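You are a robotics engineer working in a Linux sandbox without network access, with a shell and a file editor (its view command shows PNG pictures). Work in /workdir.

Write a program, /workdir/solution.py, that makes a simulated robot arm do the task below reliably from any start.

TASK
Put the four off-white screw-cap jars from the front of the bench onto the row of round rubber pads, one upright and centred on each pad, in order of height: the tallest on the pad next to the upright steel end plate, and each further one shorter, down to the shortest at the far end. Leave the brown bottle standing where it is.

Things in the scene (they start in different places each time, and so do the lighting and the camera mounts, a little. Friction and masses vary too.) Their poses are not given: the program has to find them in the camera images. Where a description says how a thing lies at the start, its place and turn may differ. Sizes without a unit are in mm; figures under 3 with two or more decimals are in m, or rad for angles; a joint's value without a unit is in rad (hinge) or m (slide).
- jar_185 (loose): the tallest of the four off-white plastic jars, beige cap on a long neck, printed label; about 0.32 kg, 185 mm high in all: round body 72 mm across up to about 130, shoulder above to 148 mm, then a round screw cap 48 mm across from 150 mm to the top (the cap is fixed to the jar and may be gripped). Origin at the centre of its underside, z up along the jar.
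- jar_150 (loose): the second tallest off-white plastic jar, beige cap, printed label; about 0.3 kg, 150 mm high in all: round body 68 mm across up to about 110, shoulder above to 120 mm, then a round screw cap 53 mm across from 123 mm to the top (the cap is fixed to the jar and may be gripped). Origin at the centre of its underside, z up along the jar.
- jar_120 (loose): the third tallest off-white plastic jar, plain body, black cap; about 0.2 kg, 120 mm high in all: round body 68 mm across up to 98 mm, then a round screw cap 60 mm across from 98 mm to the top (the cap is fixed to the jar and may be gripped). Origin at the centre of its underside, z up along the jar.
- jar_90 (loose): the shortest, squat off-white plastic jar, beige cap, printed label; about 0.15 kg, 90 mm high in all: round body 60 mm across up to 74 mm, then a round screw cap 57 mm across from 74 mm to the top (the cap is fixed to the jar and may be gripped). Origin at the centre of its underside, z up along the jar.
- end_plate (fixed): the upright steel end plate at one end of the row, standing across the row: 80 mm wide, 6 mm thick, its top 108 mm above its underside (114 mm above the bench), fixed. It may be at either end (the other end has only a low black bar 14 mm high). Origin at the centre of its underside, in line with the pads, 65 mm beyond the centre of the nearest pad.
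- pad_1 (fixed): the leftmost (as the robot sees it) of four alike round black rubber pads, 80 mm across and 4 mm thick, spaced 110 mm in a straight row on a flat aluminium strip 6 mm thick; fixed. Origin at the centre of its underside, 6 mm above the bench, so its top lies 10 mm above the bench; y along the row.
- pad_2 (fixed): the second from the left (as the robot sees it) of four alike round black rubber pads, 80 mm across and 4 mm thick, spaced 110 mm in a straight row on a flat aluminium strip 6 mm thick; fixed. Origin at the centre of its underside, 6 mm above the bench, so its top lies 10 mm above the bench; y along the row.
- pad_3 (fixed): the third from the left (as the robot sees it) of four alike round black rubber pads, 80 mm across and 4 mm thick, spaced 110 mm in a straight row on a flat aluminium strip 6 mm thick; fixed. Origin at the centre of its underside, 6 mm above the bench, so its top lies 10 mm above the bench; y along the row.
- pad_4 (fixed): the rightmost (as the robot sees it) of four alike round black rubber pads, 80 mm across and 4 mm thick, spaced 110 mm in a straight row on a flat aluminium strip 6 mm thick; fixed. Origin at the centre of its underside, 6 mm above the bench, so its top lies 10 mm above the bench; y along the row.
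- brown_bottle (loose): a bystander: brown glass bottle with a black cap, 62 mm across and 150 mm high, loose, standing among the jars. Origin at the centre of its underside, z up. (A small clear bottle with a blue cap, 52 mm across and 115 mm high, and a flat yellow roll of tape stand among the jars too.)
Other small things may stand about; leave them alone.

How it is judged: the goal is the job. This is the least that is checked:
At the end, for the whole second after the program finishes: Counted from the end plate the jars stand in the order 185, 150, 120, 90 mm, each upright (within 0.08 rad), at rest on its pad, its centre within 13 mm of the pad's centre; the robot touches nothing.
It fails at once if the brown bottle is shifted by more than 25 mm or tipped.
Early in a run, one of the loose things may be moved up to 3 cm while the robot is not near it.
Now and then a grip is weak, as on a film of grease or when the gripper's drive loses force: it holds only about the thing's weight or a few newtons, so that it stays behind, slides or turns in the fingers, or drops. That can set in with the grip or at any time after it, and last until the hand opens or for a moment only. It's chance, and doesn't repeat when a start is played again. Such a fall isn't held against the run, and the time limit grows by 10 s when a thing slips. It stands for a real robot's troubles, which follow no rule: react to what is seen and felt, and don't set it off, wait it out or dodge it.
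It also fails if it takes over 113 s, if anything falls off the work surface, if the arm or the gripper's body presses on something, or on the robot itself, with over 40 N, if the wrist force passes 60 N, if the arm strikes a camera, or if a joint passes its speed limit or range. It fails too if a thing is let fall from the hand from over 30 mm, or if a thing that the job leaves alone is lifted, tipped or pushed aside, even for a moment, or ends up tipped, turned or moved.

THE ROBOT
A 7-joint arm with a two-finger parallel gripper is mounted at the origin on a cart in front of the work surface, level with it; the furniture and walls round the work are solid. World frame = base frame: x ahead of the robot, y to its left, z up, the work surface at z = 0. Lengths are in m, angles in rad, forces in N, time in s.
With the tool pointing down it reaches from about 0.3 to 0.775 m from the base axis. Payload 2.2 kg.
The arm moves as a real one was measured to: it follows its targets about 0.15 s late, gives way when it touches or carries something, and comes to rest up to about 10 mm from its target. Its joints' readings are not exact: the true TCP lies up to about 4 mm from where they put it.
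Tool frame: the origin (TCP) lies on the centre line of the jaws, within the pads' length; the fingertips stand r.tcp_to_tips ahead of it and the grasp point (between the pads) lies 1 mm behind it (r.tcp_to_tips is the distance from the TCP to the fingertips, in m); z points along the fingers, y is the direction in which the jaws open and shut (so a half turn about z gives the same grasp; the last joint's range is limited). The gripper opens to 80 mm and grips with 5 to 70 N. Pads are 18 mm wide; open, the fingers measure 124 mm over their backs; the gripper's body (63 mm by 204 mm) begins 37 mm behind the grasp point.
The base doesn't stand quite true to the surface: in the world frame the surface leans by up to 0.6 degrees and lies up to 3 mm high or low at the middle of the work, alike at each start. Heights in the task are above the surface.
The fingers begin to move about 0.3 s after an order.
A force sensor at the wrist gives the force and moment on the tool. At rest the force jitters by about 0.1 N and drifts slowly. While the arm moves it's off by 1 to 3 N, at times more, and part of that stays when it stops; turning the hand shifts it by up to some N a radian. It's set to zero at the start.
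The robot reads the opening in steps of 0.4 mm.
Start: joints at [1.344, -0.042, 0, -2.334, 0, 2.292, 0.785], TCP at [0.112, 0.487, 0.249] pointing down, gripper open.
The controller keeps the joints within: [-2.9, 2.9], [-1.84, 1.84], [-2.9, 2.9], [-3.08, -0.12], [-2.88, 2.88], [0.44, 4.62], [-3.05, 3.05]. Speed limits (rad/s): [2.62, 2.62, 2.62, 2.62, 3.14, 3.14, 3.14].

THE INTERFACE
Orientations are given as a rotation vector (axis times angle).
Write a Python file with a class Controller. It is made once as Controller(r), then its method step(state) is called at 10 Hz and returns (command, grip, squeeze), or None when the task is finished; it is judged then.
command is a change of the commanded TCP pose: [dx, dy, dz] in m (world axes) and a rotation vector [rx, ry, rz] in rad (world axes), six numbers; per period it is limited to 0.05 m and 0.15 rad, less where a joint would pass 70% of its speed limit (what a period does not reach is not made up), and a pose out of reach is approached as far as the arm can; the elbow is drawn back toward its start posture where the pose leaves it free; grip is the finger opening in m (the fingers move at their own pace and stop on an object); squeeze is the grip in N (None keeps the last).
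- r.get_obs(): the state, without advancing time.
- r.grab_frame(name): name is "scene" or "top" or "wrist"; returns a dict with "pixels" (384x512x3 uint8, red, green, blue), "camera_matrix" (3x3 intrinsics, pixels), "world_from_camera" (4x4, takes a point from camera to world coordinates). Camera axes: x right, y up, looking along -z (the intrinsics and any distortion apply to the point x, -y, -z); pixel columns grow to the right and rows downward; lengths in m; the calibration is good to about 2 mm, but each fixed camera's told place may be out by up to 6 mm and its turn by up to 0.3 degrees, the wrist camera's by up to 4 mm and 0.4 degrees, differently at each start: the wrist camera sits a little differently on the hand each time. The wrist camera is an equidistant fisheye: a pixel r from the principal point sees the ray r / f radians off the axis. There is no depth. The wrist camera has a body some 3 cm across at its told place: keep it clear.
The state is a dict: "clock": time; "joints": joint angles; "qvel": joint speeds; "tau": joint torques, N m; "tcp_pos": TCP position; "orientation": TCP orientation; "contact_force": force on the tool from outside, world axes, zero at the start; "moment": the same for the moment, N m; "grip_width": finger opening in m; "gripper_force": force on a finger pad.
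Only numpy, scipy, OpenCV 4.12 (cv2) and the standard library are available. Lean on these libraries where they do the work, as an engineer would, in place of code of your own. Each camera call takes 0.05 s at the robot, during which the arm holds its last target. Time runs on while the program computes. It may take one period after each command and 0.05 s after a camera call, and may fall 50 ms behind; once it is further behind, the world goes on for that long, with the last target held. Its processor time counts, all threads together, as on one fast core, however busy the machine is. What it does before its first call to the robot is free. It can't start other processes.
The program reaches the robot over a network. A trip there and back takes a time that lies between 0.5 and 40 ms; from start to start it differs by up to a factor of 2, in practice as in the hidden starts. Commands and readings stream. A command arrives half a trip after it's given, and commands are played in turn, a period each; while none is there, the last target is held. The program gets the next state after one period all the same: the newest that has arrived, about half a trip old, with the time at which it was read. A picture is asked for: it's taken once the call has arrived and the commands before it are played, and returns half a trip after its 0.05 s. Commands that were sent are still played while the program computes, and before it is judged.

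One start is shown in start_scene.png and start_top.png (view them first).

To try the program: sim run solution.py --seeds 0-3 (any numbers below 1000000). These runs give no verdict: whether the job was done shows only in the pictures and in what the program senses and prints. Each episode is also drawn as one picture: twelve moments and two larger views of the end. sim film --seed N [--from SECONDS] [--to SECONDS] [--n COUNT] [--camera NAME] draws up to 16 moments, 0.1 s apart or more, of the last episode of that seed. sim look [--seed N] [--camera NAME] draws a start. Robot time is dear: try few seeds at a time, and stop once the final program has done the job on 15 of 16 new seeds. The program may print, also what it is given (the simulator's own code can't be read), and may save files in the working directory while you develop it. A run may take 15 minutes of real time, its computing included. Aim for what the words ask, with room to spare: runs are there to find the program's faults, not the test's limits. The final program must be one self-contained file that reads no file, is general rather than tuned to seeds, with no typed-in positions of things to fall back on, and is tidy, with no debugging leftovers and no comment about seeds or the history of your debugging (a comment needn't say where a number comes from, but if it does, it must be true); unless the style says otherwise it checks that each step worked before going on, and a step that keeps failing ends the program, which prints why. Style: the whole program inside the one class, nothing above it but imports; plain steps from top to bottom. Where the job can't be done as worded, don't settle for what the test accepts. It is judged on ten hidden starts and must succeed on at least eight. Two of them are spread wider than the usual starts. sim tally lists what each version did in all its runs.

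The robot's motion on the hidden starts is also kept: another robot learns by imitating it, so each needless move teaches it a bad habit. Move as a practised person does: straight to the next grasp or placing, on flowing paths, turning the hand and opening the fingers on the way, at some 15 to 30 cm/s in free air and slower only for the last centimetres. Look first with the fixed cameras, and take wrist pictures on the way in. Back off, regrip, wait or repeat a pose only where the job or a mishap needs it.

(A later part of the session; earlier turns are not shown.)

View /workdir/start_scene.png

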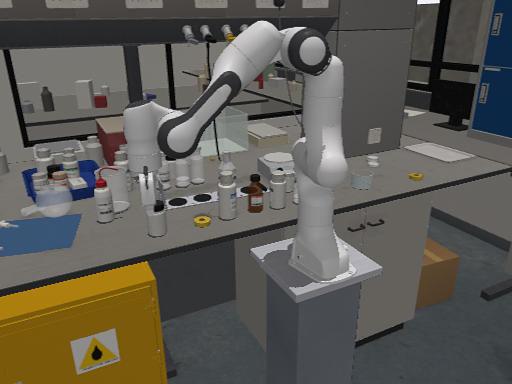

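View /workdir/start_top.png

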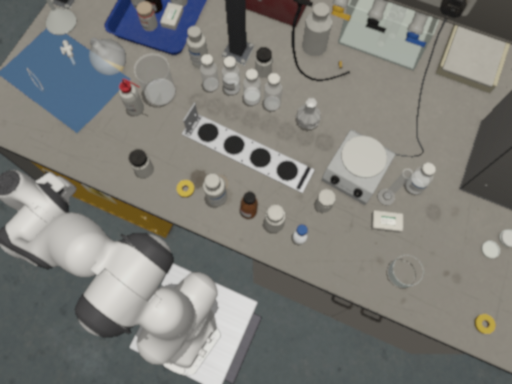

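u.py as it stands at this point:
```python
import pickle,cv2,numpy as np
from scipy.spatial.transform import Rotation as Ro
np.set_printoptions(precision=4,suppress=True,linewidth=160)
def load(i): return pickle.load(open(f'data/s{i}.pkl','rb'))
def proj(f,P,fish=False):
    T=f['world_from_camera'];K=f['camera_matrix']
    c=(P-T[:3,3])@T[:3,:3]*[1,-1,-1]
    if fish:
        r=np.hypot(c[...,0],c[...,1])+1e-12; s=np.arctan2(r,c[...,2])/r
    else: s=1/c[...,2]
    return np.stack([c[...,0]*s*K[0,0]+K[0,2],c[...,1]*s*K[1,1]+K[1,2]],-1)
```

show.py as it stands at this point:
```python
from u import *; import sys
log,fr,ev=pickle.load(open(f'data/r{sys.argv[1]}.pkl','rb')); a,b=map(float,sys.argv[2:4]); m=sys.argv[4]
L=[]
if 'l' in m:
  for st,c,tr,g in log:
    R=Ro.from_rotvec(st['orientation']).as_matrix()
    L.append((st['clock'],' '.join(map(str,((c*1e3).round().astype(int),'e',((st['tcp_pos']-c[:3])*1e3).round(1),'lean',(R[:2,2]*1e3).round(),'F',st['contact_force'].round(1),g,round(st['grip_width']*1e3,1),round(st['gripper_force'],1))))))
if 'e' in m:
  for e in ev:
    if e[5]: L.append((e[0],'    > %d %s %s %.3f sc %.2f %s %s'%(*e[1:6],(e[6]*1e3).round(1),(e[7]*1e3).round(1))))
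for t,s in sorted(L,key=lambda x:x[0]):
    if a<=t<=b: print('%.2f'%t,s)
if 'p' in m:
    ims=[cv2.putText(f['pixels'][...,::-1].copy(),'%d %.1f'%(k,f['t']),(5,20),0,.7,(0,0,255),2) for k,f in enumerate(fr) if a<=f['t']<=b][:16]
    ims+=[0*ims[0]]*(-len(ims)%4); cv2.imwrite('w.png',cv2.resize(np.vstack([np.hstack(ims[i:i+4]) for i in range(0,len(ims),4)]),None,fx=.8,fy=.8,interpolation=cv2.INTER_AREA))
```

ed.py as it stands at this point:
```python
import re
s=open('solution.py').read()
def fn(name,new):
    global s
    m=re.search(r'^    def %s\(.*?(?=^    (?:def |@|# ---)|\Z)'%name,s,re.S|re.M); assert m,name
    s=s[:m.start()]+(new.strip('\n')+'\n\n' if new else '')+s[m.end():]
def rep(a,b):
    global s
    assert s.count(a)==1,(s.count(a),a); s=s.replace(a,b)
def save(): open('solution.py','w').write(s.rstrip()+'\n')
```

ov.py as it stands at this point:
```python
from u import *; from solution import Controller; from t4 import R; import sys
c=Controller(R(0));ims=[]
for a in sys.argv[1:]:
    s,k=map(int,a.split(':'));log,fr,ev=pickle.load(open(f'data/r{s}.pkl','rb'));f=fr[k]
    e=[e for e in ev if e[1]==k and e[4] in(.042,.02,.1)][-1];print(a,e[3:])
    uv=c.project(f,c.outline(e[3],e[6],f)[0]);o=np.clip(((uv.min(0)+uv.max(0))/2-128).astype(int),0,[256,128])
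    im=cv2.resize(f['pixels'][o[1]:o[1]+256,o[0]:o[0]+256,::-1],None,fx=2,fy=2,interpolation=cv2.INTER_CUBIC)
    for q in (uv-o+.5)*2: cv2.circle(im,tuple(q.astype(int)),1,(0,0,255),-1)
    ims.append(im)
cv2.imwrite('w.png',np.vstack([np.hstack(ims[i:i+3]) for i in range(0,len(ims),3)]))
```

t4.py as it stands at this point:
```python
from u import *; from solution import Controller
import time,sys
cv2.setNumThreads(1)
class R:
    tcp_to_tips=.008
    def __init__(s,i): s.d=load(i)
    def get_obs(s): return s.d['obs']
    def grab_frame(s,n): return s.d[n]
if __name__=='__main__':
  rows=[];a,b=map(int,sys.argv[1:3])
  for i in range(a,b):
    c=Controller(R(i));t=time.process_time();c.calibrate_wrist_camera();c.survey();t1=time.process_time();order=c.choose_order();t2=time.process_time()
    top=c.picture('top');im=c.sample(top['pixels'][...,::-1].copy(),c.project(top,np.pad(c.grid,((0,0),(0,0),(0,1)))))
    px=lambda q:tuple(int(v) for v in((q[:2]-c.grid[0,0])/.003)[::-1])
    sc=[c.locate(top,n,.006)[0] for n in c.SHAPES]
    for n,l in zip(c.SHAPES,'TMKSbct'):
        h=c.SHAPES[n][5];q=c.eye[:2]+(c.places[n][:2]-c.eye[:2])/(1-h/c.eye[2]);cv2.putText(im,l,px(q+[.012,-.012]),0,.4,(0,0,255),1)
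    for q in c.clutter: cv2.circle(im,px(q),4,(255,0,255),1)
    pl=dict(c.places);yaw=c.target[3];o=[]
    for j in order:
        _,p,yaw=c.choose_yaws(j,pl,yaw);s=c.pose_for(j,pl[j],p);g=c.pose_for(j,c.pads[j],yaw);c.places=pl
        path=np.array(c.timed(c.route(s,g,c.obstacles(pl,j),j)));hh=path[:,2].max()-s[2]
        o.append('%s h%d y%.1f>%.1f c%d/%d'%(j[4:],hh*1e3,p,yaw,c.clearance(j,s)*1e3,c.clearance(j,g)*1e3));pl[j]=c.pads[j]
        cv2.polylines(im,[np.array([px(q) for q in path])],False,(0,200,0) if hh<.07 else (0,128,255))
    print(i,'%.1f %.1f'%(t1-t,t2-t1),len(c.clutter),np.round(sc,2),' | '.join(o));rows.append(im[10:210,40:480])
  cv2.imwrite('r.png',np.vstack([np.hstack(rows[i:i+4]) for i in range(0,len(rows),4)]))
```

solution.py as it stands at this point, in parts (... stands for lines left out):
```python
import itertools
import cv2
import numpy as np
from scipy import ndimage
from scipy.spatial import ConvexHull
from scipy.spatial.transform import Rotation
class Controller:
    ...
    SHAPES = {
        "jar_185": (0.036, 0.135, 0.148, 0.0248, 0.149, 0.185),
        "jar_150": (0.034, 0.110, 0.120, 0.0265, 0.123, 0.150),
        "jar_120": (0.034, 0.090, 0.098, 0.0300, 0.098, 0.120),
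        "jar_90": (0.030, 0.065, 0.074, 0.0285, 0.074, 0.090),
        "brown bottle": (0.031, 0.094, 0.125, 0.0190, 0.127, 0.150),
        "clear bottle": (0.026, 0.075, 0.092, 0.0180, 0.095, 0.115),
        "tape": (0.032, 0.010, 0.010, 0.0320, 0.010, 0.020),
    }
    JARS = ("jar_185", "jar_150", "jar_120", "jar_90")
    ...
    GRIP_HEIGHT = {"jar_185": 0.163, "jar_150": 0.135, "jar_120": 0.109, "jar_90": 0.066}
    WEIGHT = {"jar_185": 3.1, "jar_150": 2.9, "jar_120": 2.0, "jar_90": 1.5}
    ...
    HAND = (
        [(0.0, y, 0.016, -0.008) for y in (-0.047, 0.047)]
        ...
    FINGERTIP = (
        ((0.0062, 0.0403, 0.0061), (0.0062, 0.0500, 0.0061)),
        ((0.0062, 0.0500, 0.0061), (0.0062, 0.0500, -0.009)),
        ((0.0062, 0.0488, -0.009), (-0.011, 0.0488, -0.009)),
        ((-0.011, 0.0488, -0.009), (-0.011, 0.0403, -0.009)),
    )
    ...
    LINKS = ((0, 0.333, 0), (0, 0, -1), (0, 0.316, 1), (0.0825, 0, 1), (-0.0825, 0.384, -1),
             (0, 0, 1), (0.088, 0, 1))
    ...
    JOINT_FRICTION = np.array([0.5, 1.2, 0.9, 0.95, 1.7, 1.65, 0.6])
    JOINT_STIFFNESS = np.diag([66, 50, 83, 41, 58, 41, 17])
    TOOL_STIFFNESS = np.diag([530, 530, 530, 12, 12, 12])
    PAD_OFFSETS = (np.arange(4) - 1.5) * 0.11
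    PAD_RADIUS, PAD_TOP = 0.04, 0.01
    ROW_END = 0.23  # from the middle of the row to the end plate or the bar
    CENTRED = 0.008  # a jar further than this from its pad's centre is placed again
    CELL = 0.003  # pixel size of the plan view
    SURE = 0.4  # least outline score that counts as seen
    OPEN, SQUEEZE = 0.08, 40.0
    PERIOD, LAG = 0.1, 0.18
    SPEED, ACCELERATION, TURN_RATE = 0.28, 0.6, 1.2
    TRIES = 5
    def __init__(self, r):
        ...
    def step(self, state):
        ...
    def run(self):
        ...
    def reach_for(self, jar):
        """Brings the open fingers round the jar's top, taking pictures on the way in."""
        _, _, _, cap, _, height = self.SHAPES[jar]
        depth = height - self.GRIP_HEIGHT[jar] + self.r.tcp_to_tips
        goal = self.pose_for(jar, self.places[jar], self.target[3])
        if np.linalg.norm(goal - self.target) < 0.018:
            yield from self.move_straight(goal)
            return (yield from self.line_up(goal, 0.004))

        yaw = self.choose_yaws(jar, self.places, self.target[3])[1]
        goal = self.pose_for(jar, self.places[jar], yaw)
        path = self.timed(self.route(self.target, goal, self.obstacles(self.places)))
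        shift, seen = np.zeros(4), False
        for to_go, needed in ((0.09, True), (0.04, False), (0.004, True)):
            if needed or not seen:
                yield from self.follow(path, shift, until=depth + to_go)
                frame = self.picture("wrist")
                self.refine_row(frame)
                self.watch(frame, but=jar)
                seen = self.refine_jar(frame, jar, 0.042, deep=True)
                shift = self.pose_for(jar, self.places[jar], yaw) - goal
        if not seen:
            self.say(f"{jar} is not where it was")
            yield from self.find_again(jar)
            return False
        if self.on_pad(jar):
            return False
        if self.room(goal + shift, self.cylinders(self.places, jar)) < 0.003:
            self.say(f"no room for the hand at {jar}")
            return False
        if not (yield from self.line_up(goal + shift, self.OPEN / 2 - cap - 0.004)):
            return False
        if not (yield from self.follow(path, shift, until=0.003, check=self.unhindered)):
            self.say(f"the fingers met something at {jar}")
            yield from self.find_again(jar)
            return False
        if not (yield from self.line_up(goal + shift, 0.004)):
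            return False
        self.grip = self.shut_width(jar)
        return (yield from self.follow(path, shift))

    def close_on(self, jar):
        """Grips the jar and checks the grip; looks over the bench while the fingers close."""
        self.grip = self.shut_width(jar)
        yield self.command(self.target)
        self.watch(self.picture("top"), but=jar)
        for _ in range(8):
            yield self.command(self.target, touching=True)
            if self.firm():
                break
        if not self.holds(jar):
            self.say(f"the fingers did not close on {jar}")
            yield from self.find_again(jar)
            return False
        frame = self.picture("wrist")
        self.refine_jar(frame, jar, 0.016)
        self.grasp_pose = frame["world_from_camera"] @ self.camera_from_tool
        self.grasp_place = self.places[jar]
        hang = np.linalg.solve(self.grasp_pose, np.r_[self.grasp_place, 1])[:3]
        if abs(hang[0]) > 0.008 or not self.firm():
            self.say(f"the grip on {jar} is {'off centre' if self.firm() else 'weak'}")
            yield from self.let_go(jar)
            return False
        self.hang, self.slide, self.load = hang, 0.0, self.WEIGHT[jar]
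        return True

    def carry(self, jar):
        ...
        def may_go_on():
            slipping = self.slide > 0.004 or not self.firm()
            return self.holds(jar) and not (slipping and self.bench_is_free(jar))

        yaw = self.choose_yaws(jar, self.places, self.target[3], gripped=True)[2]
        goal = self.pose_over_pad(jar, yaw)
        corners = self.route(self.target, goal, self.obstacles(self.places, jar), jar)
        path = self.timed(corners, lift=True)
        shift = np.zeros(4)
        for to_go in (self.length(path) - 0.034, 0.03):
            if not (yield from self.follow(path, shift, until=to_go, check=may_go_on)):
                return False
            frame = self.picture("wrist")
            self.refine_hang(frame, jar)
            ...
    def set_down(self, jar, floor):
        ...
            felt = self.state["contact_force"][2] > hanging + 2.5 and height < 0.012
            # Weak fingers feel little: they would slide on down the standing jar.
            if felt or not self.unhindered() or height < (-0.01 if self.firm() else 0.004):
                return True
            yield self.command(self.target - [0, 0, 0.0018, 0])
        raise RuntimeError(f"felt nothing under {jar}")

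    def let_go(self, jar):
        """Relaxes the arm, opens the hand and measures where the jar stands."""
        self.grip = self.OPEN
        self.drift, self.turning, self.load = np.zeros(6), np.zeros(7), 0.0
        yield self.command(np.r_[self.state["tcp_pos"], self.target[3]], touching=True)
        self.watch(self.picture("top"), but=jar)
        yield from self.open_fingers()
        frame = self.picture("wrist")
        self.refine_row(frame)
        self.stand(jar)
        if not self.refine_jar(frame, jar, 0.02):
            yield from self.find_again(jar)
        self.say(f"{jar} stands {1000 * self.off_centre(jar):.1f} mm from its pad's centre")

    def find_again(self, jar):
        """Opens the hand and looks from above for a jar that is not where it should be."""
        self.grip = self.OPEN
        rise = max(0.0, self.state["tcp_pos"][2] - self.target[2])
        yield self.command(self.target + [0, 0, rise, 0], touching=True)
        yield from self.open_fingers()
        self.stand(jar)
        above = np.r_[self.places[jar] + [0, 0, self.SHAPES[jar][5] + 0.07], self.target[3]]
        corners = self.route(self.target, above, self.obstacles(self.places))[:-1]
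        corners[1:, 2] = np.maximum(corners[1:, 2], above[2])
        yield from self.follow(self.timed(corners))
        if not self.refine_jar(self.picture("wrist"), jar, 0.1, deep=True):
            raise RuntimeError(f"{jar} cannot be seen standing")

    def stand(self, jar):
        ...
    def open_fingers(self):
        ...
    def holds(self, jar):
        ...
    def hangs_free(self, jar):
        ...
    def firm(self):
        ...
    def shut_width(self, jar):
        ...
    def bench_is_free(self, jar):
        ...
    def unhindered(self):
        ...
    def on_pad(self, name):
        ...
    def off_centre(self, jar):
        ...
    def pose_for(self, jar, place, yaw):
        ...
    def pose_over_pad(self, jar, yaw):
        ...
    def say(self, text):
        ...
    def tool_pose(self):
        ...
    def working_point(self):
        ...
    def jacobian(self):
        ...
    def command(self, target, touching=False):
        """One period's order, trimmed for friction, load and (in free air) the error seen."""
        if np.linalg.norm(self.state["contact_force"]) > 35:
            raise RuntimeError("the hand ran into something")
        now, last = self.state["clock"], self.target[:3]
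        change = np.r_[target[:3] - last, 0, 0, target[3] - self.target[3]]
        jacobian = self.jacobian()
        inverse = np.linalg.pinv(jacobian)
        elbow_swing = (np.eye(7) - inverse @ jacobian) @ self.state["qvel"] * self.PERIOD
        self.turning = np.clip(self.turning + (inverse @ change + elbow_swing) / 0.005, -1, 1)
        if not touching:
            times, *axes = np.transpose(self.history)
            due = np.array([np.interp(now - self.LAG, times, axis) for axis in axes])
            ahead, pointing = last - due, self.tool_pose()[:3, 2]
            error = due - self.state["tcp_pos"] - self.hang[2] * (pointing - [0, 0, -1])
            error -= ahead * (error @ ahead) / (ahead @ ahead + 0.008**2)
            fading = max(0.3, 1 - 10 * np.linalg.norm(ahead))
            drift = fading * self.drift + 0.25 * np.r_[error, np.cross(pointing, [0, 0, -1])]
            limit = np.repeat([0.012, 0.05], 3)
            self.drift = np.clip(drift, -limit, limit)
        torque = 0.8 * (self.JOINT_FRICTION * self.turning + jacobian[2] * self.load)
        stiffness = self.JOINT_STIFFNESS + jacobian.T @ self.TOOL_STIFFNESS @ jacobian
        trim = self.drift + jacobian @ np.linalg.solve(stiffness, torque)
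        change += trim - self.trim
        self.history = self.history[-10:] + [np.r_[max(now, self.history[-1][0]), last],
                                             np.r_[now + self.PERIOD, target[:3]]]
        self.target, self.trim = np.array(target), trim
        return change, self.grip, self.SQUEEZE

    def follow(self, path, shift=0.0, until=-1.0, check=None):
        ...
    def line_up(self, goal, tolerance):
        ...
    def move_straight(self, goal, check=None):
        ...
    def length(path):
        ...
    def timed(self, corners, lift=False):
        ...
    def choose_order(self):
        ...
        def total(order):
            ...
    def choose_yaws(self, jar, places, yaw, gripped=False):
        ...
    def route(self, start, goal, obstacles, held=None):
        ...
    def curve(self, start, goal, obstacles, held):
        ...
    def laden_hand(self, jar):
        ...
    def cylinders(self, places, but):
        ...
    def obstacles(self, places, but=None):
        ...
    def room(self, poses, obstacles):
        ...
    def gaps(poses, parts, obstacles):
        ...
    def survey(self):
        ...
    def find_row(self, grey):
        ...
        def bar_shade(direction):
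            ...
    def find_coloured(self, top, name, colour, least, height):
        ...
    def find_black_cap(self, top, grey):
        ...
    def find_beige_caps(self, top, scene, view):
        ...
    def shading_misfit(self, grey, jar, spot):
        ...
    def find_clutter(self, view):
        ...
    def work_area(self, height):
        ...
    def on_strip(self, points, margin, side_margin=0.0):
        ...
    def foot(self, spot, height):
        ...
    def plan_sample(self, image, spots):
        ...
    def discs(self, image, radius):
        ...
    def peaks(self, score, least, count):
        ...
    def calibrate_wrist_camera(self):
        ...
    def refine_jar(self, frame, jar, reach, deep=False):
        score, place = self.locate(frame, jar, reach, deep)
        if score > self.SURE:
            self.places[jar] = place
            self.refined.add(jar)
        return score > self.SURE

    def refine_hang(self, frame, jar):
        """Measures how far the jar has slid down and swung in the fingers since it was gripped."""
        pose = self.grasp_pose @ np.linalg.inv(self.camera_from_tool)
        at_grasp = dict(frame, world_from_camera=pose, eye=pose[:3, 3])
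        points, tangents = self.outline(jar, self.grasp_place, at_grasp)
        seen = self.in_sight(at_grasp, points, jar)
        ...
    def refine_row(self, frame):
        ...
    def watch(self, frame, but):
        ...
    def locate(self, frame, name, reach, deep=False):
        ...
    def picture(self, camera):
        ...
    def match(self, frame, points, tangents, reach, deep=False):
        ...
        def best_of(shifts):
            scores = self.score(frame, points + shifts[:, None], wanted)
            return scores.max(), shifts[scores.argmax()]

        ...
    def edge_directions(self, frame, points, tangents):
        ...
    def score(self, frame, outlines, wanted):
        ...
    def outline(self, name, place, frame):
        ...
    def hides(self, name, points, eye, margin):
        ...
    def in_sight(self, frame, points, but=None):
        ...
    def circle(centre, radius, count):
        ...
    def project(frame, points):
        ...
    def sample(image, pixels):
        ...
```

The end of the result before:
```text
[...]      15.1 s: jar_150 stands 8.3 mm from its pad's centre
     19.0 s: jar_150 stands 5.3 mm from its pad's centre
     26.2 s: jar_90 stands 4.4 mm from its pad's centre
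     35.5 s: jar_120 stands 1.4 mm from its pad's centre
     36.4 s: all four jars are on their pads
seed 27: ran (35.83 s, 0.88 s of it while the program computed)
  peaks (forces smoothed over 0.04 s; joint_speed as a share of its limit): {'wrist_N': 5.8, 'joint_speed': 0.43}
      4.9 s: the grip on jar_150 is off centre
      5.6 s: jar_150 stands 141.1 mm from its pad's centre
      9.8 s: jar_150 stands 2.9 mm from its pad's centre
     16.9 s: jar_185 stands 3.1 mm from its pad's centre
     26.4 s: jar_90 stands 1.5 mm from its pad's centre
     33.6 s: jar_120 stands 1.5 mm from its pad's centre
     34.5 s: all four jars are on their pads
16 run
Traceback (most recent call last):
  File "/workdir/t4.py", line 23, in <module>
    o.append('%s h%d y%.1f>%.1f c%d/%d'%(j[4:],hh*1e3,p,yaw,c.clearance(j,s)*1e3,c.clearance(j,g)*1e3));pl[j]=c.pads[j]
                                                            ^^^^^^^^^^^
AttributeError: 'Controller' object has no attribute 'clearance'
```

```bash
cd /workdir; sed -i 's/c.clearance(j,s)/c.room(s,c.cylinders(pl,j))/;s/c.clearance(j,g)/c.room(g,c.cylinders(pl,j))/' t4.py
cat > an.py <<'E'
from u import *; from solution import Controller; from t4 import R; import sys
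for s in range(int(sys.argv[1]),int(sys.argv[2])+1):
    log,fr,ev=pickle.load(open(f'data/r{s}.pkl','rb'));line=''
    for e in ev:
        f=fr[e[1]];st=f['state'];Rm=Ro.from_rotvec(st['orientation']).as_matrix();T=lambda v:str((Rm.T@v*1e3).round(1)[:2])
        if e[4]==.042: z=e[6][2]
        if e[4]==.016 and e[3]!='hang': line='%d %s f%d z%.1f prior%s fit%s %.2f'%(s,e[3],e[1],z*1e3,T(e[6]-e[7]-st['tcp_pos']),T(e[6]-st['tcp_pos']),e[5])
        if e[3]=='hang' and abs(e[7]).max()>1e-4: line+=' H%s'%(e[7]*1e3).round(1)
        if e[3]=='row': row=e[7]
        if e[4]==.02 and e[3] in('jar_150','jar_185'): print(line,' release f%d'%e[1],T(e[7]),'%.2f'%e[5],'row',T(row))
E
python3 an.py 12 27; python3 show.py 20 15 42 e | grep 'T jar_90\|T jar_150'
```

```text
12 jar_150 f22 z2.4 prior[ 0.2 -1.5] fit[ 1.  -2.9] 0.63  release f26 [3.6 0.8] 0.69 row [ 0.  -0.1]
12 jar_185 f30 z-3.4 prior[-1.  -2.8] fit[ 2.2 -2.7] 0.62  release f34 [-3.6  0.6] 0.60 row [0.1 0. ]
13 jar_150 f6 z0.8 prior[-0.8 -0.4] fit[-0.8 -0.4] 0.54  release f8 [0.2 1.1] 0.51 row [-0.5 -1.1]
13 jar_150 f16 z3.3 prior[-0.4 -0.3] fit[-0.5 -0.8] 0.66 H[ 1.3  0.  -2. ]  release f20 [-1.6  1.9] 0.55 row [-0.1 -0.3]
13 jar_185 f32 z-1.0 prior[-0.5  0.4] fit[-1.4  1. ] 0.64  release f36 [ 2.9 -5. ] 0.61 row [ 0.1 -1.5]
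14 jar_185 f14 z-0.8 prior[-1.2 -0.2] fit[ 1.4 -1.5] 0.54 H[ 3.3 -0.  -2.1]  release f18 [-7.6  3.8] 0.54 row [0. 0.]
14 jar_185 f20 z-0.8 prior[-0.7  1.9] fit[-0.5  3.1] 0.50 H[ 4.9 -0.   0.4]  release f24 [-6.6 -0.9] 0.43 row [0. 0.]
14 jar_150 f28 z1.7 prior[-0.3 -0.6] fit[-0.3 -0.6] 0.66 H[-2.7 -0.  -0. ]  release f32 [4. 1.] 0.65 row [-0.3  0.3]
15 jar_185 f14 z-1.7 prior[ 0.3 -0.6] fit[-3.4 -1.3] 0.65  release f18 [-2.7  2. ] 0.53 row [0. 0.]
15 jar_150 f22 z-3.4 prior[-0.9 -0.4] fit[-0.7  1.8] 0.57  release f26 [1.8 0. ] 0.64 row [ 1.2 -1.6]
16 jar_185 f6 z-1.7 prior[-0.9 -2.6] fit[-1.8 -0.4] 0.64 H[ 3.2 -0.   0.5] H[ 1.6  0.  -0. ]  release f10 [-3.9 -2.4] 0.61 row [ 0.2 -0.4]
16 jar_150 f26 z-4.6 prior[-1.6  0. ] fit[-1.8  0.4] 0.65  release f28 [0.9 0.6] 0.67 row [0.6 0.3]
16 jar_150 f30 z-4.6 prior[-3.4 -0.3] fit[-2.8 -1.3] 0.69  release f34 [-5.7  5.6] 0.54 row [-0.1  0.2]
17 jar_185 f14 z-2.0 prior[-1.   0.4] fit[-1.8  0.9] 0.59 H[ 3.3 -0.   0.5]  release f18 [-2.8 -1.7] 0.55 row [ 0.  -0.4]
17 jar_150 f22 z-4.6 prior[-1.  -1.2] fit[-0.5 -0.4] 0.69  release f24 [1.8 3.2] 0.60 row [0. 0.]
17 jar_150 f26 z-4.6 prior[-2.6 -0.6] fit[-2.8  0.2] 0.64 H[0.  0.  6.5]  release f29 [3.2 0.8] 0.76 row [0. 0.]
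17 jar_150 f31 z-4.6 prior[-4.7 -1.3] fit[-5.1 -0.1] 0.64 H[-1.4 -0.   5.9]  release f34 [6.7 1.3] 0.63 row [0. 0.]
17 jar_150 f36 z-4.6 prior[-5.2 -1.2] fit[-8.  -0.6] 0.64  release f38 [0.5 2.4] 0.77 row [0. 0.]
17 jar_150 f40 z-4.6 prior[-1.7 -1.8] fit[-3.8 -0.8] 0.66 H[ 1.4  0.  -2. ]  release f44 [-1.7 -0.5] 0.61 row [-0.2  0.1]
18 jar_185 f6 z-0.1 prior[-2.3 -0.1] fit[-3.6  1.1] 0.55  release f10 [-3.5  1.3] 0.46 row [ 1. -1.]
18 jar_150 f30 z1.3 prior[-1.  -0.9] fit[-0.  -1.6] 0.54  release f34 [-2.3  2.5] 0.53 row [-0.4  1.2]
19 jar_185 f14 z-5.9 prior[0.1 0. ] fit[-1.9  0.6] 0.68  release f18 [ 2. -1.] 0.68 row [0. 0.]
19 jar_150 f30 z2.3 prior[-1.9 -0.7] fit[-2.5 -1.1] 0.61 H[2.7 0.  0.5] H[ 1.3  0.  -0. ]  release f34 [-8.2  4.8] 0.56 row [ 0.2 -2.4]
19 jar_150 f36 z2.3 prior[-0.5  2.5] fit[1.5 0.7] 0.57 H[ 4.1 -0.  -0.6] H[-0.   0.   0.5]  release f40 [-2.6  0. ] 0.58 row [-0.3  0.3]
20 jar_185 f14 z-1.2 prior[-0.3  1.1] fit[-0.4  0.6] 0.69  release f18 [-1.   0.6] 0.68 row [0.4 0.2]
20 jar_150 f24 z-0.6 prior[ 1.2 -0.2] fit[1.  1.6] 0.59  release f28 [6.3 2.6] 0.59 row [0.4 0.3]
21 jar_185 f6 z-4.8 prior[-0.7 -1.7] fit[-1.5  1.3] 0.78  release f10 [ 3.2 -3.9] 0.73 row [0. 0.]
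21 jar_150 f14 z4.4 prior[ 0.8 -0.3] fit[-3.1  0.4] 0.60 H[-1.3  0.   6. ]  release f17 [1.9 0.8] 0.67 row [0. 0.]
21 jar_150 f19 z4.4 prior[1.9 0.7] fit[3.1 0.7] 0.68  release f23 [ 3.9 -5.1] 0.68 row [-1.8  1.6]
22 jar_185 f26 z-2.9 prior[-0.9  0.7] fit[-2.   1.4] 0.70  release f30 [ 2.2 -2.1] 0.71 row [-0.3  0. ]
22 jar_150 f34 z-1.8 prior[-0.   0.6] fit[-0.1  0.2] 0.60  release f38 [0.7 0.4] 0.61 row [ 0.5 -0.1]
23 jar_185 f6 z-2.4 prior[ 1.  -2.2] fit[1.1 1.2] 0.59 H[ 1.6 -0.  -1.5] H[ 0.  -0.  -0.5]  release f10 [-2.3 -3.9] 0.63 row [ 0.3 -0.4]
23 jar_150 f22 z-0.6 prior[-1.8 -0.4] fit[-3.  -0.6] 0.62 H[4. 0. 2.]  release f26 [-1.2  3.5] 0.58 row [-0.5 -0.4]
24 jar_185 f14 z-2.1 prior[-0.1 -0.5] fit[-0.6 -0. ] 0.65  release f18 [-0.2  1.4] 0.64 row [ 0.5 -0.3]
24 jar_150 f30 z-0.1 prior[ 0.4 -0.9] fit[-0.1 -1.9] 0.64  release f34 [-2.  -1.2] 0.60 row [-0.2 -1. ]
25 jar_150 f14 z-0.5 prior[-1.   0.1] fit[-2.7  0.4] 0.48  release f18 [ 6.3 -5. ] 0.69 row [ 0.1 -0.5]
25 jar_150 f20 z-0.5 prior[-2.3  0. ] fit[-1.8 -0.7] 0.73  release f24 [ 0.7 -2. ] 0.68 row [-0.4  0.5]
25 jar_185 f28 z-2.7 prior[-0.8  0.1] fit[-1.5 -0.3] 0.64  release f32 [ 3.5 -1.9] 0.65 row [-1.2  1.2]
26 jar_185 f6 z-2.9 prior[-0.5 -0.2] fit[-1.7  0.1] 0.76  release f10 [ 1.1 -0.1] 0.66 row [0. 0.]
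26 jar_150 f14 z1.1 prior[-0.9 -0.5] fit[-1.3  0.7] 0.57  release f18 [ 7.4 -1.4] 0.64 row [-0.3 -1.3]
26 jar_150 f20 z1.1 prior[-2.2 -0.3] fit[-1.8 -0.4] 0.75 H[-2.7 -0.  -0.1]  release f24 [ 4.8 -0. ] 0.59 row [ 0.7 -0.5]
27 jar_150 f6 z0.8 prior[-1.4 -0.3] fit[-15.    1.4] 0.56  release f8 [ 3.3 -2. ] 0.55 row [-0.4 -0.4]
27 jar_150 f10 z0.8 prior[-1.  -0.4] fit[-1.1 -0.9] 0.53  release f14 [-0.7  2.2] 0.61 row [-0.4 -0.2]
27 jar_185 f18 z-1.6 prior[-1.5 -0.4] fit[-4.4 -2.4] 0.55  release f22 [ 2.3 -0.1] 0.63 row [4.3 1. ]
16.02     > 17 T jar_150 0.008 sc 0.38 [437.7  82.5   1.2] [-10.2  -2.3   0. ]
16.02     > 17 T jar_150 0.036 sc 0.58 [427.4  77.3   1.2] [-20.5  -7.5   0. ]
16.02     > 17 T jar_90 0.008 sc 0.49 [571.4  26.9  11.2] [2.2 0.5 0. ]
16.02     > 17 T jar_90 0.036 sc 0.55 [548.    6.7  11.2] [-21.2 -19.7   0. ]
21.73     > 23 T jar_90 0.008 sc 0.49 [572.   28.8  12.7] [2.4 1.2 0. ]
21.73     > 23 T jar_90 0.036 sc 0.55 [548.7   8.4  12.7] [-20.9 -19.2   0. ]
25.20     > 27 T jar_90 0.008 sc 0.54 [549.5   7.9  12.7] [0. 0. 0.]
25.20     > 27 T jar_90 0.036 sc 0.54 [549.5   7.9  12.7] [0. 0. 0.]
32.22     > 33 T jar_150 0.008 sc 0.62 [571.8 247.   12.9] [1.5 8.  0. ]
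32.22     > 33 T jar_90 0.008 sc 0.42 [573.   29.6  10.8] [4.3 3.2 0. ]
32.22     > 33 T jar_90 0.036 sc 0.47 [548.4   8.9  10.8] [-20.3 -17.5   0. ]
36.89     > 37 T jar_150 0.008 sc 0.15 [572.3 242.3  11.4] [0.3 7.8 0. ]
36.89     > 37 T jar_150 0.036 sc 0.15 [572.3 242.3  11.4] [0.3 7.8 0. ]
36.89     > 37 T jar_90 0.008 sc 0.49 [573.7  22.9   9.3] [3.4 1.1 0. ]
36.89     > 37 T jar_90 0.036 sc 0.54 [550.8   2.7   9.3] [-19.5 -19.1   0. ]
```

```bash
cd /workdir; sed -i 's/(uv.min(0)+uv.max(0))\/2-128/(uv.min(0)+uv.max(0))\/2-[128,150]/' ov.py; python3 ov.py 19:34 25:18 26:18 14:18 20:28 16:34 17:20 21:12 19:12 >/dev/null
```

View /workdir/w.png

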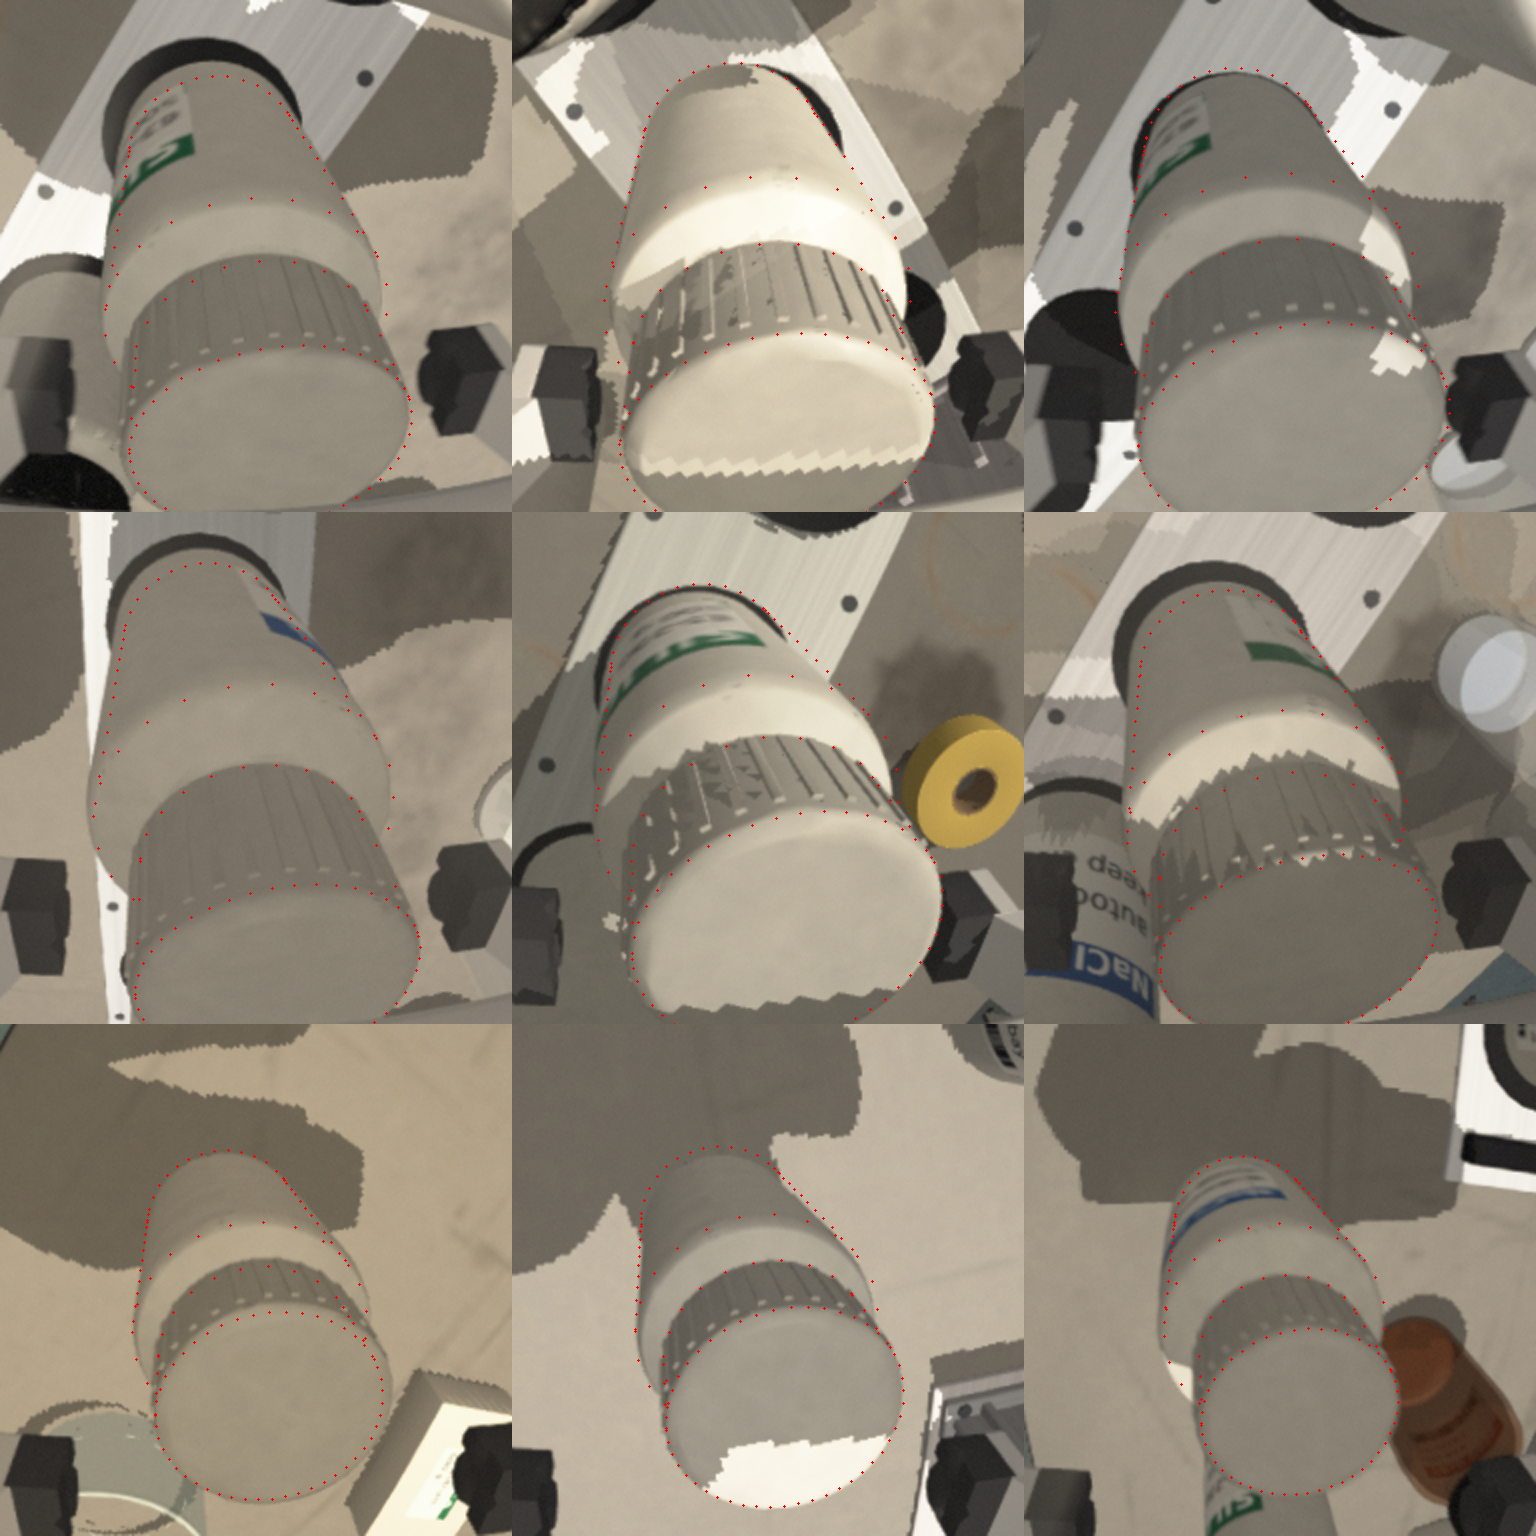

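```bash
cd /workdir; python3 - <<'E'
from ed import *
rep('''        """One period's order, trimmed for friction, load and (in free air) the error seen."""''','''        """One period's order, trimmed for friction, load and the error seen.

        While the hand or the jar touches down, the error in height is left alone.
        """''')
a=s.index("        if not touching:\n            times");b=s.index("        torque = 0.8")
rep(s[a:b],'''
        times, *axes = np.transpose(self.history)
        due = np.array([np.interp(now - self.LAG, times, axis) for axis in axes])
        ahead, pointing = last - due, self.tool_pose()[:3, 2]
        error = due - self.state["tcp_pos"] - self.hang[2] * (pointing - [0, 0, -1])
        error -= ahead * (error @ ahead) / (ahead @ ahead + 0.008**2)
        if touching:
            error[2] = 0.0
        fading = max(0.3, 1 - 10 * np.linalg.norm(ahead))
        drift = fading * self.drift + 0.25 * np.r_[error, np.cross(pointing, [0, 0, -1])]
        limit = np.repeat([0.012, 0.05], 3)
        self.drift = np.clip(drift, -limit, limit)

''')
fn('let_go','''
    def let_go(self, jar):
        """Stops pressing down, opens the hand and measures where the jar stands."""
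        self.grip, self.load, self.drift[2] = self.OPEN, 0.0, 0.0
        resting = np.r_[self.target[:2], self.state["tcp_pos"][2], self.target[3]]
        self.turning = np.zeros(7)
        yield self.command(resting, touching=True)
        self.watch(self.picture("top"), but=jar)
        yield from self.open_fingers()
        frame = self.picture("wrist")
        self.refine_row(frame)
        self.stand(jar)
        if self.refine_jar(frame, jar, 0.02):
            self.refine_foot(frame, jar)
        else:
            yield from self.find_again(jar)
        self.say(f"{jar} stands {1000 * self.off_centre(jar):.1f} mm from its pad's centre")
''')
rep('''        self.turning = np.clip(self.turning + (inverse @ change + elbow_swing) / 0.005, -1, 1)
''','''        turn = elbow_swing + (0.0 if touching else inverse @ change)
        self.turning = np.clip(self.turning + turn / 0.005, -1, 1)
''')
fn('refine_hang','''
    def refine_foot(self, frame, jar):
        """Fits the lower body alone, which stays put even if the jar still rocks."""
        points, tangents = self.outline(jar, self.places[jar], frame)
        low = points[:, 2] - self.places[jar][2] < 0.06
        low &= self.in_sight(frame, points, jar)
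        if low.sum() > 12:
            score, shift = self.match(frame, points[low], tangents[low], 0.006)
            if score > self.SURE:
                self.places[jar] = self.places[jar] + shift

    def refine_hang(self, frame, jar):
        """Measures the jar's slide and swing in the fingers against the picture of the grasp."""
        grasp = self.grasp_frame
        tool = grasp["world_from_camera"] @ self.camera_from_tool
        _, jaws, pointing, tcp = tool[:3].T
        points = self.outline(jar, self.grasp_place, grasp)[0]
        points = points[self.in_sight(grasp, points, jar)]
        points = np.vstack([points + [0, 0, z] for z in np.linspace(-0.003, 0.003, 5)])
        wanted = self.sample(grasp["edges"], self.project(grasp, points[None]))[0]

        slides, swings = np.mgrid[0:25, -6:7].reshape(2, -1) * [[0.001], [0.02]]
        turns = Rotation.from_rotvec(swings[:, None] * jaws).as_matrix()
        moved = (np.vstack([points, self.grasp_place]) - tcp) @ turns
        moved += tcp + slides[:, None, None] * pointing
        scores = self.score(dict(grasp, edges=frame["edges"]), moved[:, :-1], wanted)
        scores /= (wanted**2).sum(1).mean()
        best = np.argmax(scores - 0.08 * ((slides != 0) | (swings != 0)) - abs(swings))
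        if scores[best] > self.SURE:
            self.slide = slides[best]
            self.hang = np.linalg.solve(tool, np.r_[moved[best, -1], 1])[:3]
        tool = frame["world_from_camera"] @ self.camera_from_tool
        self.places[jar] = (tool @ np.r_[self.hang, 1])[:3]
''')
rep('''        self.grasp_pose = frame["world_from_camera"] @ self.camera_from_tool
        self.grasp_place = self.places[jar]
        hang = np.linalg.solve(self.grasp_pose, np.r_[self.grasp_place, 1])[:3]
''','''        self.grasp_frame, self.grasp_place = frame, self.places[jar]
        tool = frame["world_from_camera"] @ self.camera_from_tool
        hang = np.linalg.solve(tool, np.r_[self.grasp_place, 1])[:3]
''')
rep('''                seen = self.refine_jar(frame, jar, 0.042''','''                self.stand(jar)
                seen = self.refine_jar(frame, jar, 0.042''')
rep('''            return scores.max(), shifts[scores.argmax()]''','''            best = np.argmax(scores - 8 * abs(shifts[:, 2]))
            return scores[best], shifts[best]''')
fn('watch','''
    def watch(self, frame, but=None):
        """Refines the places of the other things in view and notes any that has been moved."""
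        for name, last in self.places.items():
            if name == but:
                continue
            placed = self.on_pad(name)
            good = 0.52 if frame["wrist"] else max(0.52, 0.88 * self.top_scores[name])
            score, place = self.locate(frame, name, 0.006 if placed else 0.008)
            moved = False
            if score < good + 0.05:
                wide_score, wide_place = self.locate(frame, name, 0.036)
                moved = wide_score > score + (0.2 if placed else 0.05)
                if moved:
                    score, place = wide_score, wide_place
            if score < good or (placed and not moved):
                continue
            if frame["wrist"]:
                self.places[name] = place
                self.refined.add(name)
            elif placed or name not in self.refined or np.linalg.norm(place - last) > 0.016:
                self.places[name] = place
                self.refined.discard(name)
''')
save()
E
cat > t5.py <<'E'
from u import *; from solution import Controller; from t4 import R; import sys
for s in range(4,28):
    log,fr,ev=pickle.load(open(f'data/r{s}.pkl','rb'));c=Controller(R(s));c.calibrate_wrist_camera();o=''
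    def F(k):
        c.r.d['wrist']=fr[k];c.state=fr[k]['state'];c.places=dict(fr[k]['places']);return dict(fr[k],edges=c.picture('wrist')['edges'])
    for e in ev:
        if e[4]==.016 and e[3]!='hang':
            c.grasp_frame=F(e[1]);c.grasp_place=e[6];j=e[3];h0=c.hang=np.linalg.solve(c.grasp_frame['world_from_camera']@c.camera_from_tool,np.r_[e[6],1])[:3];o+=' | '+j[4:]
        elif e[3]=='hang':
            c.refine_hang(F(e[1]),j)
            if abs(c.hang-h0).max()>1e-4:o+=' H%s F%.0f'%(((c.hang-h0)*1e3).round()[::2],c.state['gripper_force'])
        elif e[4]==.02:
            f=F(e[1]);c.places[j]=e[6];c.refine_foot(f,j);o+=' %.1f>%.1f'%(np.linalg.norm(e[7])*1e3,np.linalg.norm(c.places[j]-e[6]+e[7])*1e3)
    print(s,o)
E
export OMP_NUM_THREADS=1 OPENBLAS_NUM_THREADS=1; python3 t5.py;  python3 t4.py 0 40 | cut -c1-50 | awk '{printf "%s   ", $0; if(NR%3==0)print ""}'
```

```text
4  | 185 2.2>3.1 | 185 3.4>1.0 | 120 1.6>1.7 | 150 1.7>2.9 | 150 0.3>3.8 | 90 2.3>1.4
5  | 90 2.3>1.0 | 120 2.1>0.8 | 185 3.8>4.0 | 150 2.9>0.7
6  | 185 10.2>7.8 | 185 2.5>1.3 | 90 2.4>1.5 | 150 5.5>6.0 | 150 0.8>5.3 | 120 1.8>0.9
7  | 185 1.9>5.2 | 90 0.6>0.6 | 150 1.9>0.9 | 120 1.5>0.8
8  | 185 4.1>5.3 | 120 0.9>1.0 | 150 3.4>1.6 | 90 1.7>1.5
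9  | 90 1.6>1.8 | 90 0.5>0.6 | 185 4.0>2.6 | 120 1.1>0.6 | 150 1.8>2.5
10  | 185 3.2>1.4 | 90 1.7>0.9 | 120 0.7>1.1 | 150 3.0>9.3
11  | 90 2.5>2.3 | 120 1.5>2.1 | 150 1.4>1.4 | 185 H[-0. 15.] F27 | 185 1.2>4.4
12  | 90 3.7>2.2 | 120 0.8>0.4 | 150 3.7>0.6 | 185 3.7>5.1
13  | 150 1.1>1.2 | 150 H[-0.  9.] F40 | 150 2.5>1.6 | 90 2.8>2.9 | 185 5.8>6.6 | 120 4.6>4.5
14  | 120 2.0>1.7 | 185 8.5>1.3 | 185 6.6>4.3 | 150 H[-3. -0.] F40 4.1>0.5 | 90 2.3>2.6
15  | 120 1.7>1.1 | 185 3.4>5.2 | 150 1.8>2.8 | 90 1.5>2.3
16  | 185 4.6>2.1 | 90 0.5>0.6 | 90 3.1>2.2 | 150 1.1>1.9 | 150 8.0>3.0 | 120 1.9>1.8
17  | 120 0.3>0.4 | 185 3.2>1.7 | 150 3.6>3.9 | 150 3.3>2.3 | 150 6.8>4.3 | 150 2.4>2.8 | 150 1.8>1.1 | 90 3.7>2.9
18  | 185 3.7>4.3 | 90 1.4>1.0 | 120 3.2>2.7 | 150 3.4>1.3
19  | 90 2.2>2.8 | 185 2.2>6.4 | 120 2.5>1.5 | 150 9.5>3.3 | 150 2.6>1.2
20  | 90 0.6>0.5 | 185 1.1>5.6 | 150 6.8>6.5 | 120 0.6>0.5
21  | 185 H[-3.  1.] F40 5.1>5.0 | 150 2.1>3.0 | 150 6.4>3.8 | 90 2.6>2.0 | 120 0.7>1.3
22  | 90 1.7>2.1 | 90 1.7>1.3 | 120 2.3>0.6 | 185 3.0>6.8 | 150 0.8>1.0
23  | 185 4.6>0.6 | 90 0.4>1.0 | 150 H[5. 1.] F40 3.7>1.5 | 120 4.1>4.3
24  | 90 4.8>2.9 | 185 1.4>3.5 | 120 0.3>1.4 | 150 2.3>0.7
25  | 120 1.2>1.9 | 150 8.0>7.4 | 150 2.1>0.3 | 185 4.0>5.3 | 90 6.2>4.8
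26  | 185 1.1>2.9 | 150 7.6>6.5 | 150 H[-3. -0.] F40 4.8>0.9 | 90 2.3>2.3 | 120 2.0>1.9
27  | 150 3.9>3.3 | 150 2.3>4.9 | 185 2.3>3.7 | 90 0.4>1.4 | 120 0.3>0.6
0 0.4 0.6 90 [0.61 0.62 0.68 0.76 0.68 0.64 0.9 ]    1 0.3 0.6 83 [0.71 0.62 0.7  0.61 0.69 0.71 0.9 ]    2 0.4 0.6 92 [0.5  0.65 0.64 0.76 0.57 0.74 0.87]    
3 0.3 0.6 82 [0.6  0.71 0.74 0.71 0.71 0.66 0.89]    4 0.3 0.6 97 [0.58 0.69 0.82 0.68 0.75 0.72 0.86]    5 0.3 0.6 87 [0.74 0.68 0.76 0.68 0.63 0.71 0.93]    
6 0.3 0.6 95 [0.53 0.63 0.69 0.7  0.6  0.6  0.91]    7 0.3 0.6 88 [0.56 0.67 0.73 0.69 0.67 0.69 0.91]    8 0.3 0.7 95 [0.63 0.56 0.72 0.68 0.69 0.69 0.92]    
9 0.4 0.6 75 [0.66 0.65 0.71 0.64 0.74 0.64 0.85]    10 0.3 0.6 83 [0.68 0.67 0.67 0.71 0.68 0.66 0.93]   11 0.4 0.7 123 [0.59 0.61 0.77 0.72 0.56 0.7  0.86   
12 0.3 0.6 80 [0.63 0.63 0.74 0.7  0.71 0.66 0.93]   13 0.3 0.6 82 [0.66 0.65 0.72 0.67 0.67 0.7  0.91]   14 0.4 0.6 86 [0.54 0.7  0.62 0.75 0.65 0.6  0.93]   
15 0.3 0.6 87 [0.63 0.76 0.72 0.69 0.65 0.67 0.85]   16 0.3 0.6 89 [0.65 0.59 0.71 0.65 0.7  0.68 0.9 ]   17 0.3 0.6 92 [0.53 0.61 0.68 0.69 0.65 0.64 0.88]   
18 0.3 0.5 82 [0.51 0.66 0.74 0.73 0.68 0.63 0.91]   19 0.3 0.6 79 [0.66 0.68 0.74 0.64 0.67 0.66 0.93]   20 0.4 0.6 87 [0.64 0.58 0.63 0.58 0.68 0.68 0.89]   
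21 0.4 0.6 82 [0.58 0.7  0.64 0.73 0.63 0.68 0.91]   22 0.4 0.7 94 [0.68 0.73 0.72 0.65 0.7  0.69 0.92]   23 0.4 0.8 108 [0.62 0.72 0.67 0.73 0.65 0.71 0.93   
24 0.4 0.6 83 [0.63 0.64 0.8  0.65 0.64 0.62 0.86]   25 0.4 0.7 90 [0.62 0.47 0.66 0.72 0.67 0.62 0.84]   26 0.4 0.7 89 [0.7  0.53 0.78 0.67 0.66 0.67 0.88]   
27 0.4 0.7 82 [0.56 0.58 0.63 0.62 0.64 0.67 0.9 ]   28 0.4 0.6 83 [0.72 0.59 0.65 0.61 0.68 0.66 0.88]   29 0.4 0.6 90 [0.66 0.7  0.73 0.72 0.72 0.69 0.88]   
30 0.4 0.6 88 [0.7  0.57 0.58 0.73 0.67 0.7  0.82]   31 0.4 0.5 83 [0.58 0.61 0.63 0.65 0.6  0.66 0.88]   32 0.3 0.6 89 [0.59 0.64 0.76 0.7  0.64 0.65 0.92]   
33 0.3 0.6 91 [0.53 0.66 0.66 0.67 0.71 0.6  0.93]   34 0.4 0.5 85 [0.73 0.62 0.7  0.68 0.64 0.69 0.91]   35 0.3 0.6 91 [0.7  0.67 0.64 0.74 0.67 0.68 0.89]   
36 0.4 0.6 89 [0.55 0.64 0.73 0.6  0.6  0.68 0.9 ]   37 0.4 0.7 90 [0.52 0.71 0.65 0.65 0.72 0.63 0.92]   38 0.4 0.6 73 [0.69 0.7  0.68 0.6  0.65 0.68 0.84]   
39 0.4 0.7 90 [0.68 0.73 0.67 0.64 0.71 0.7  0.94]
```

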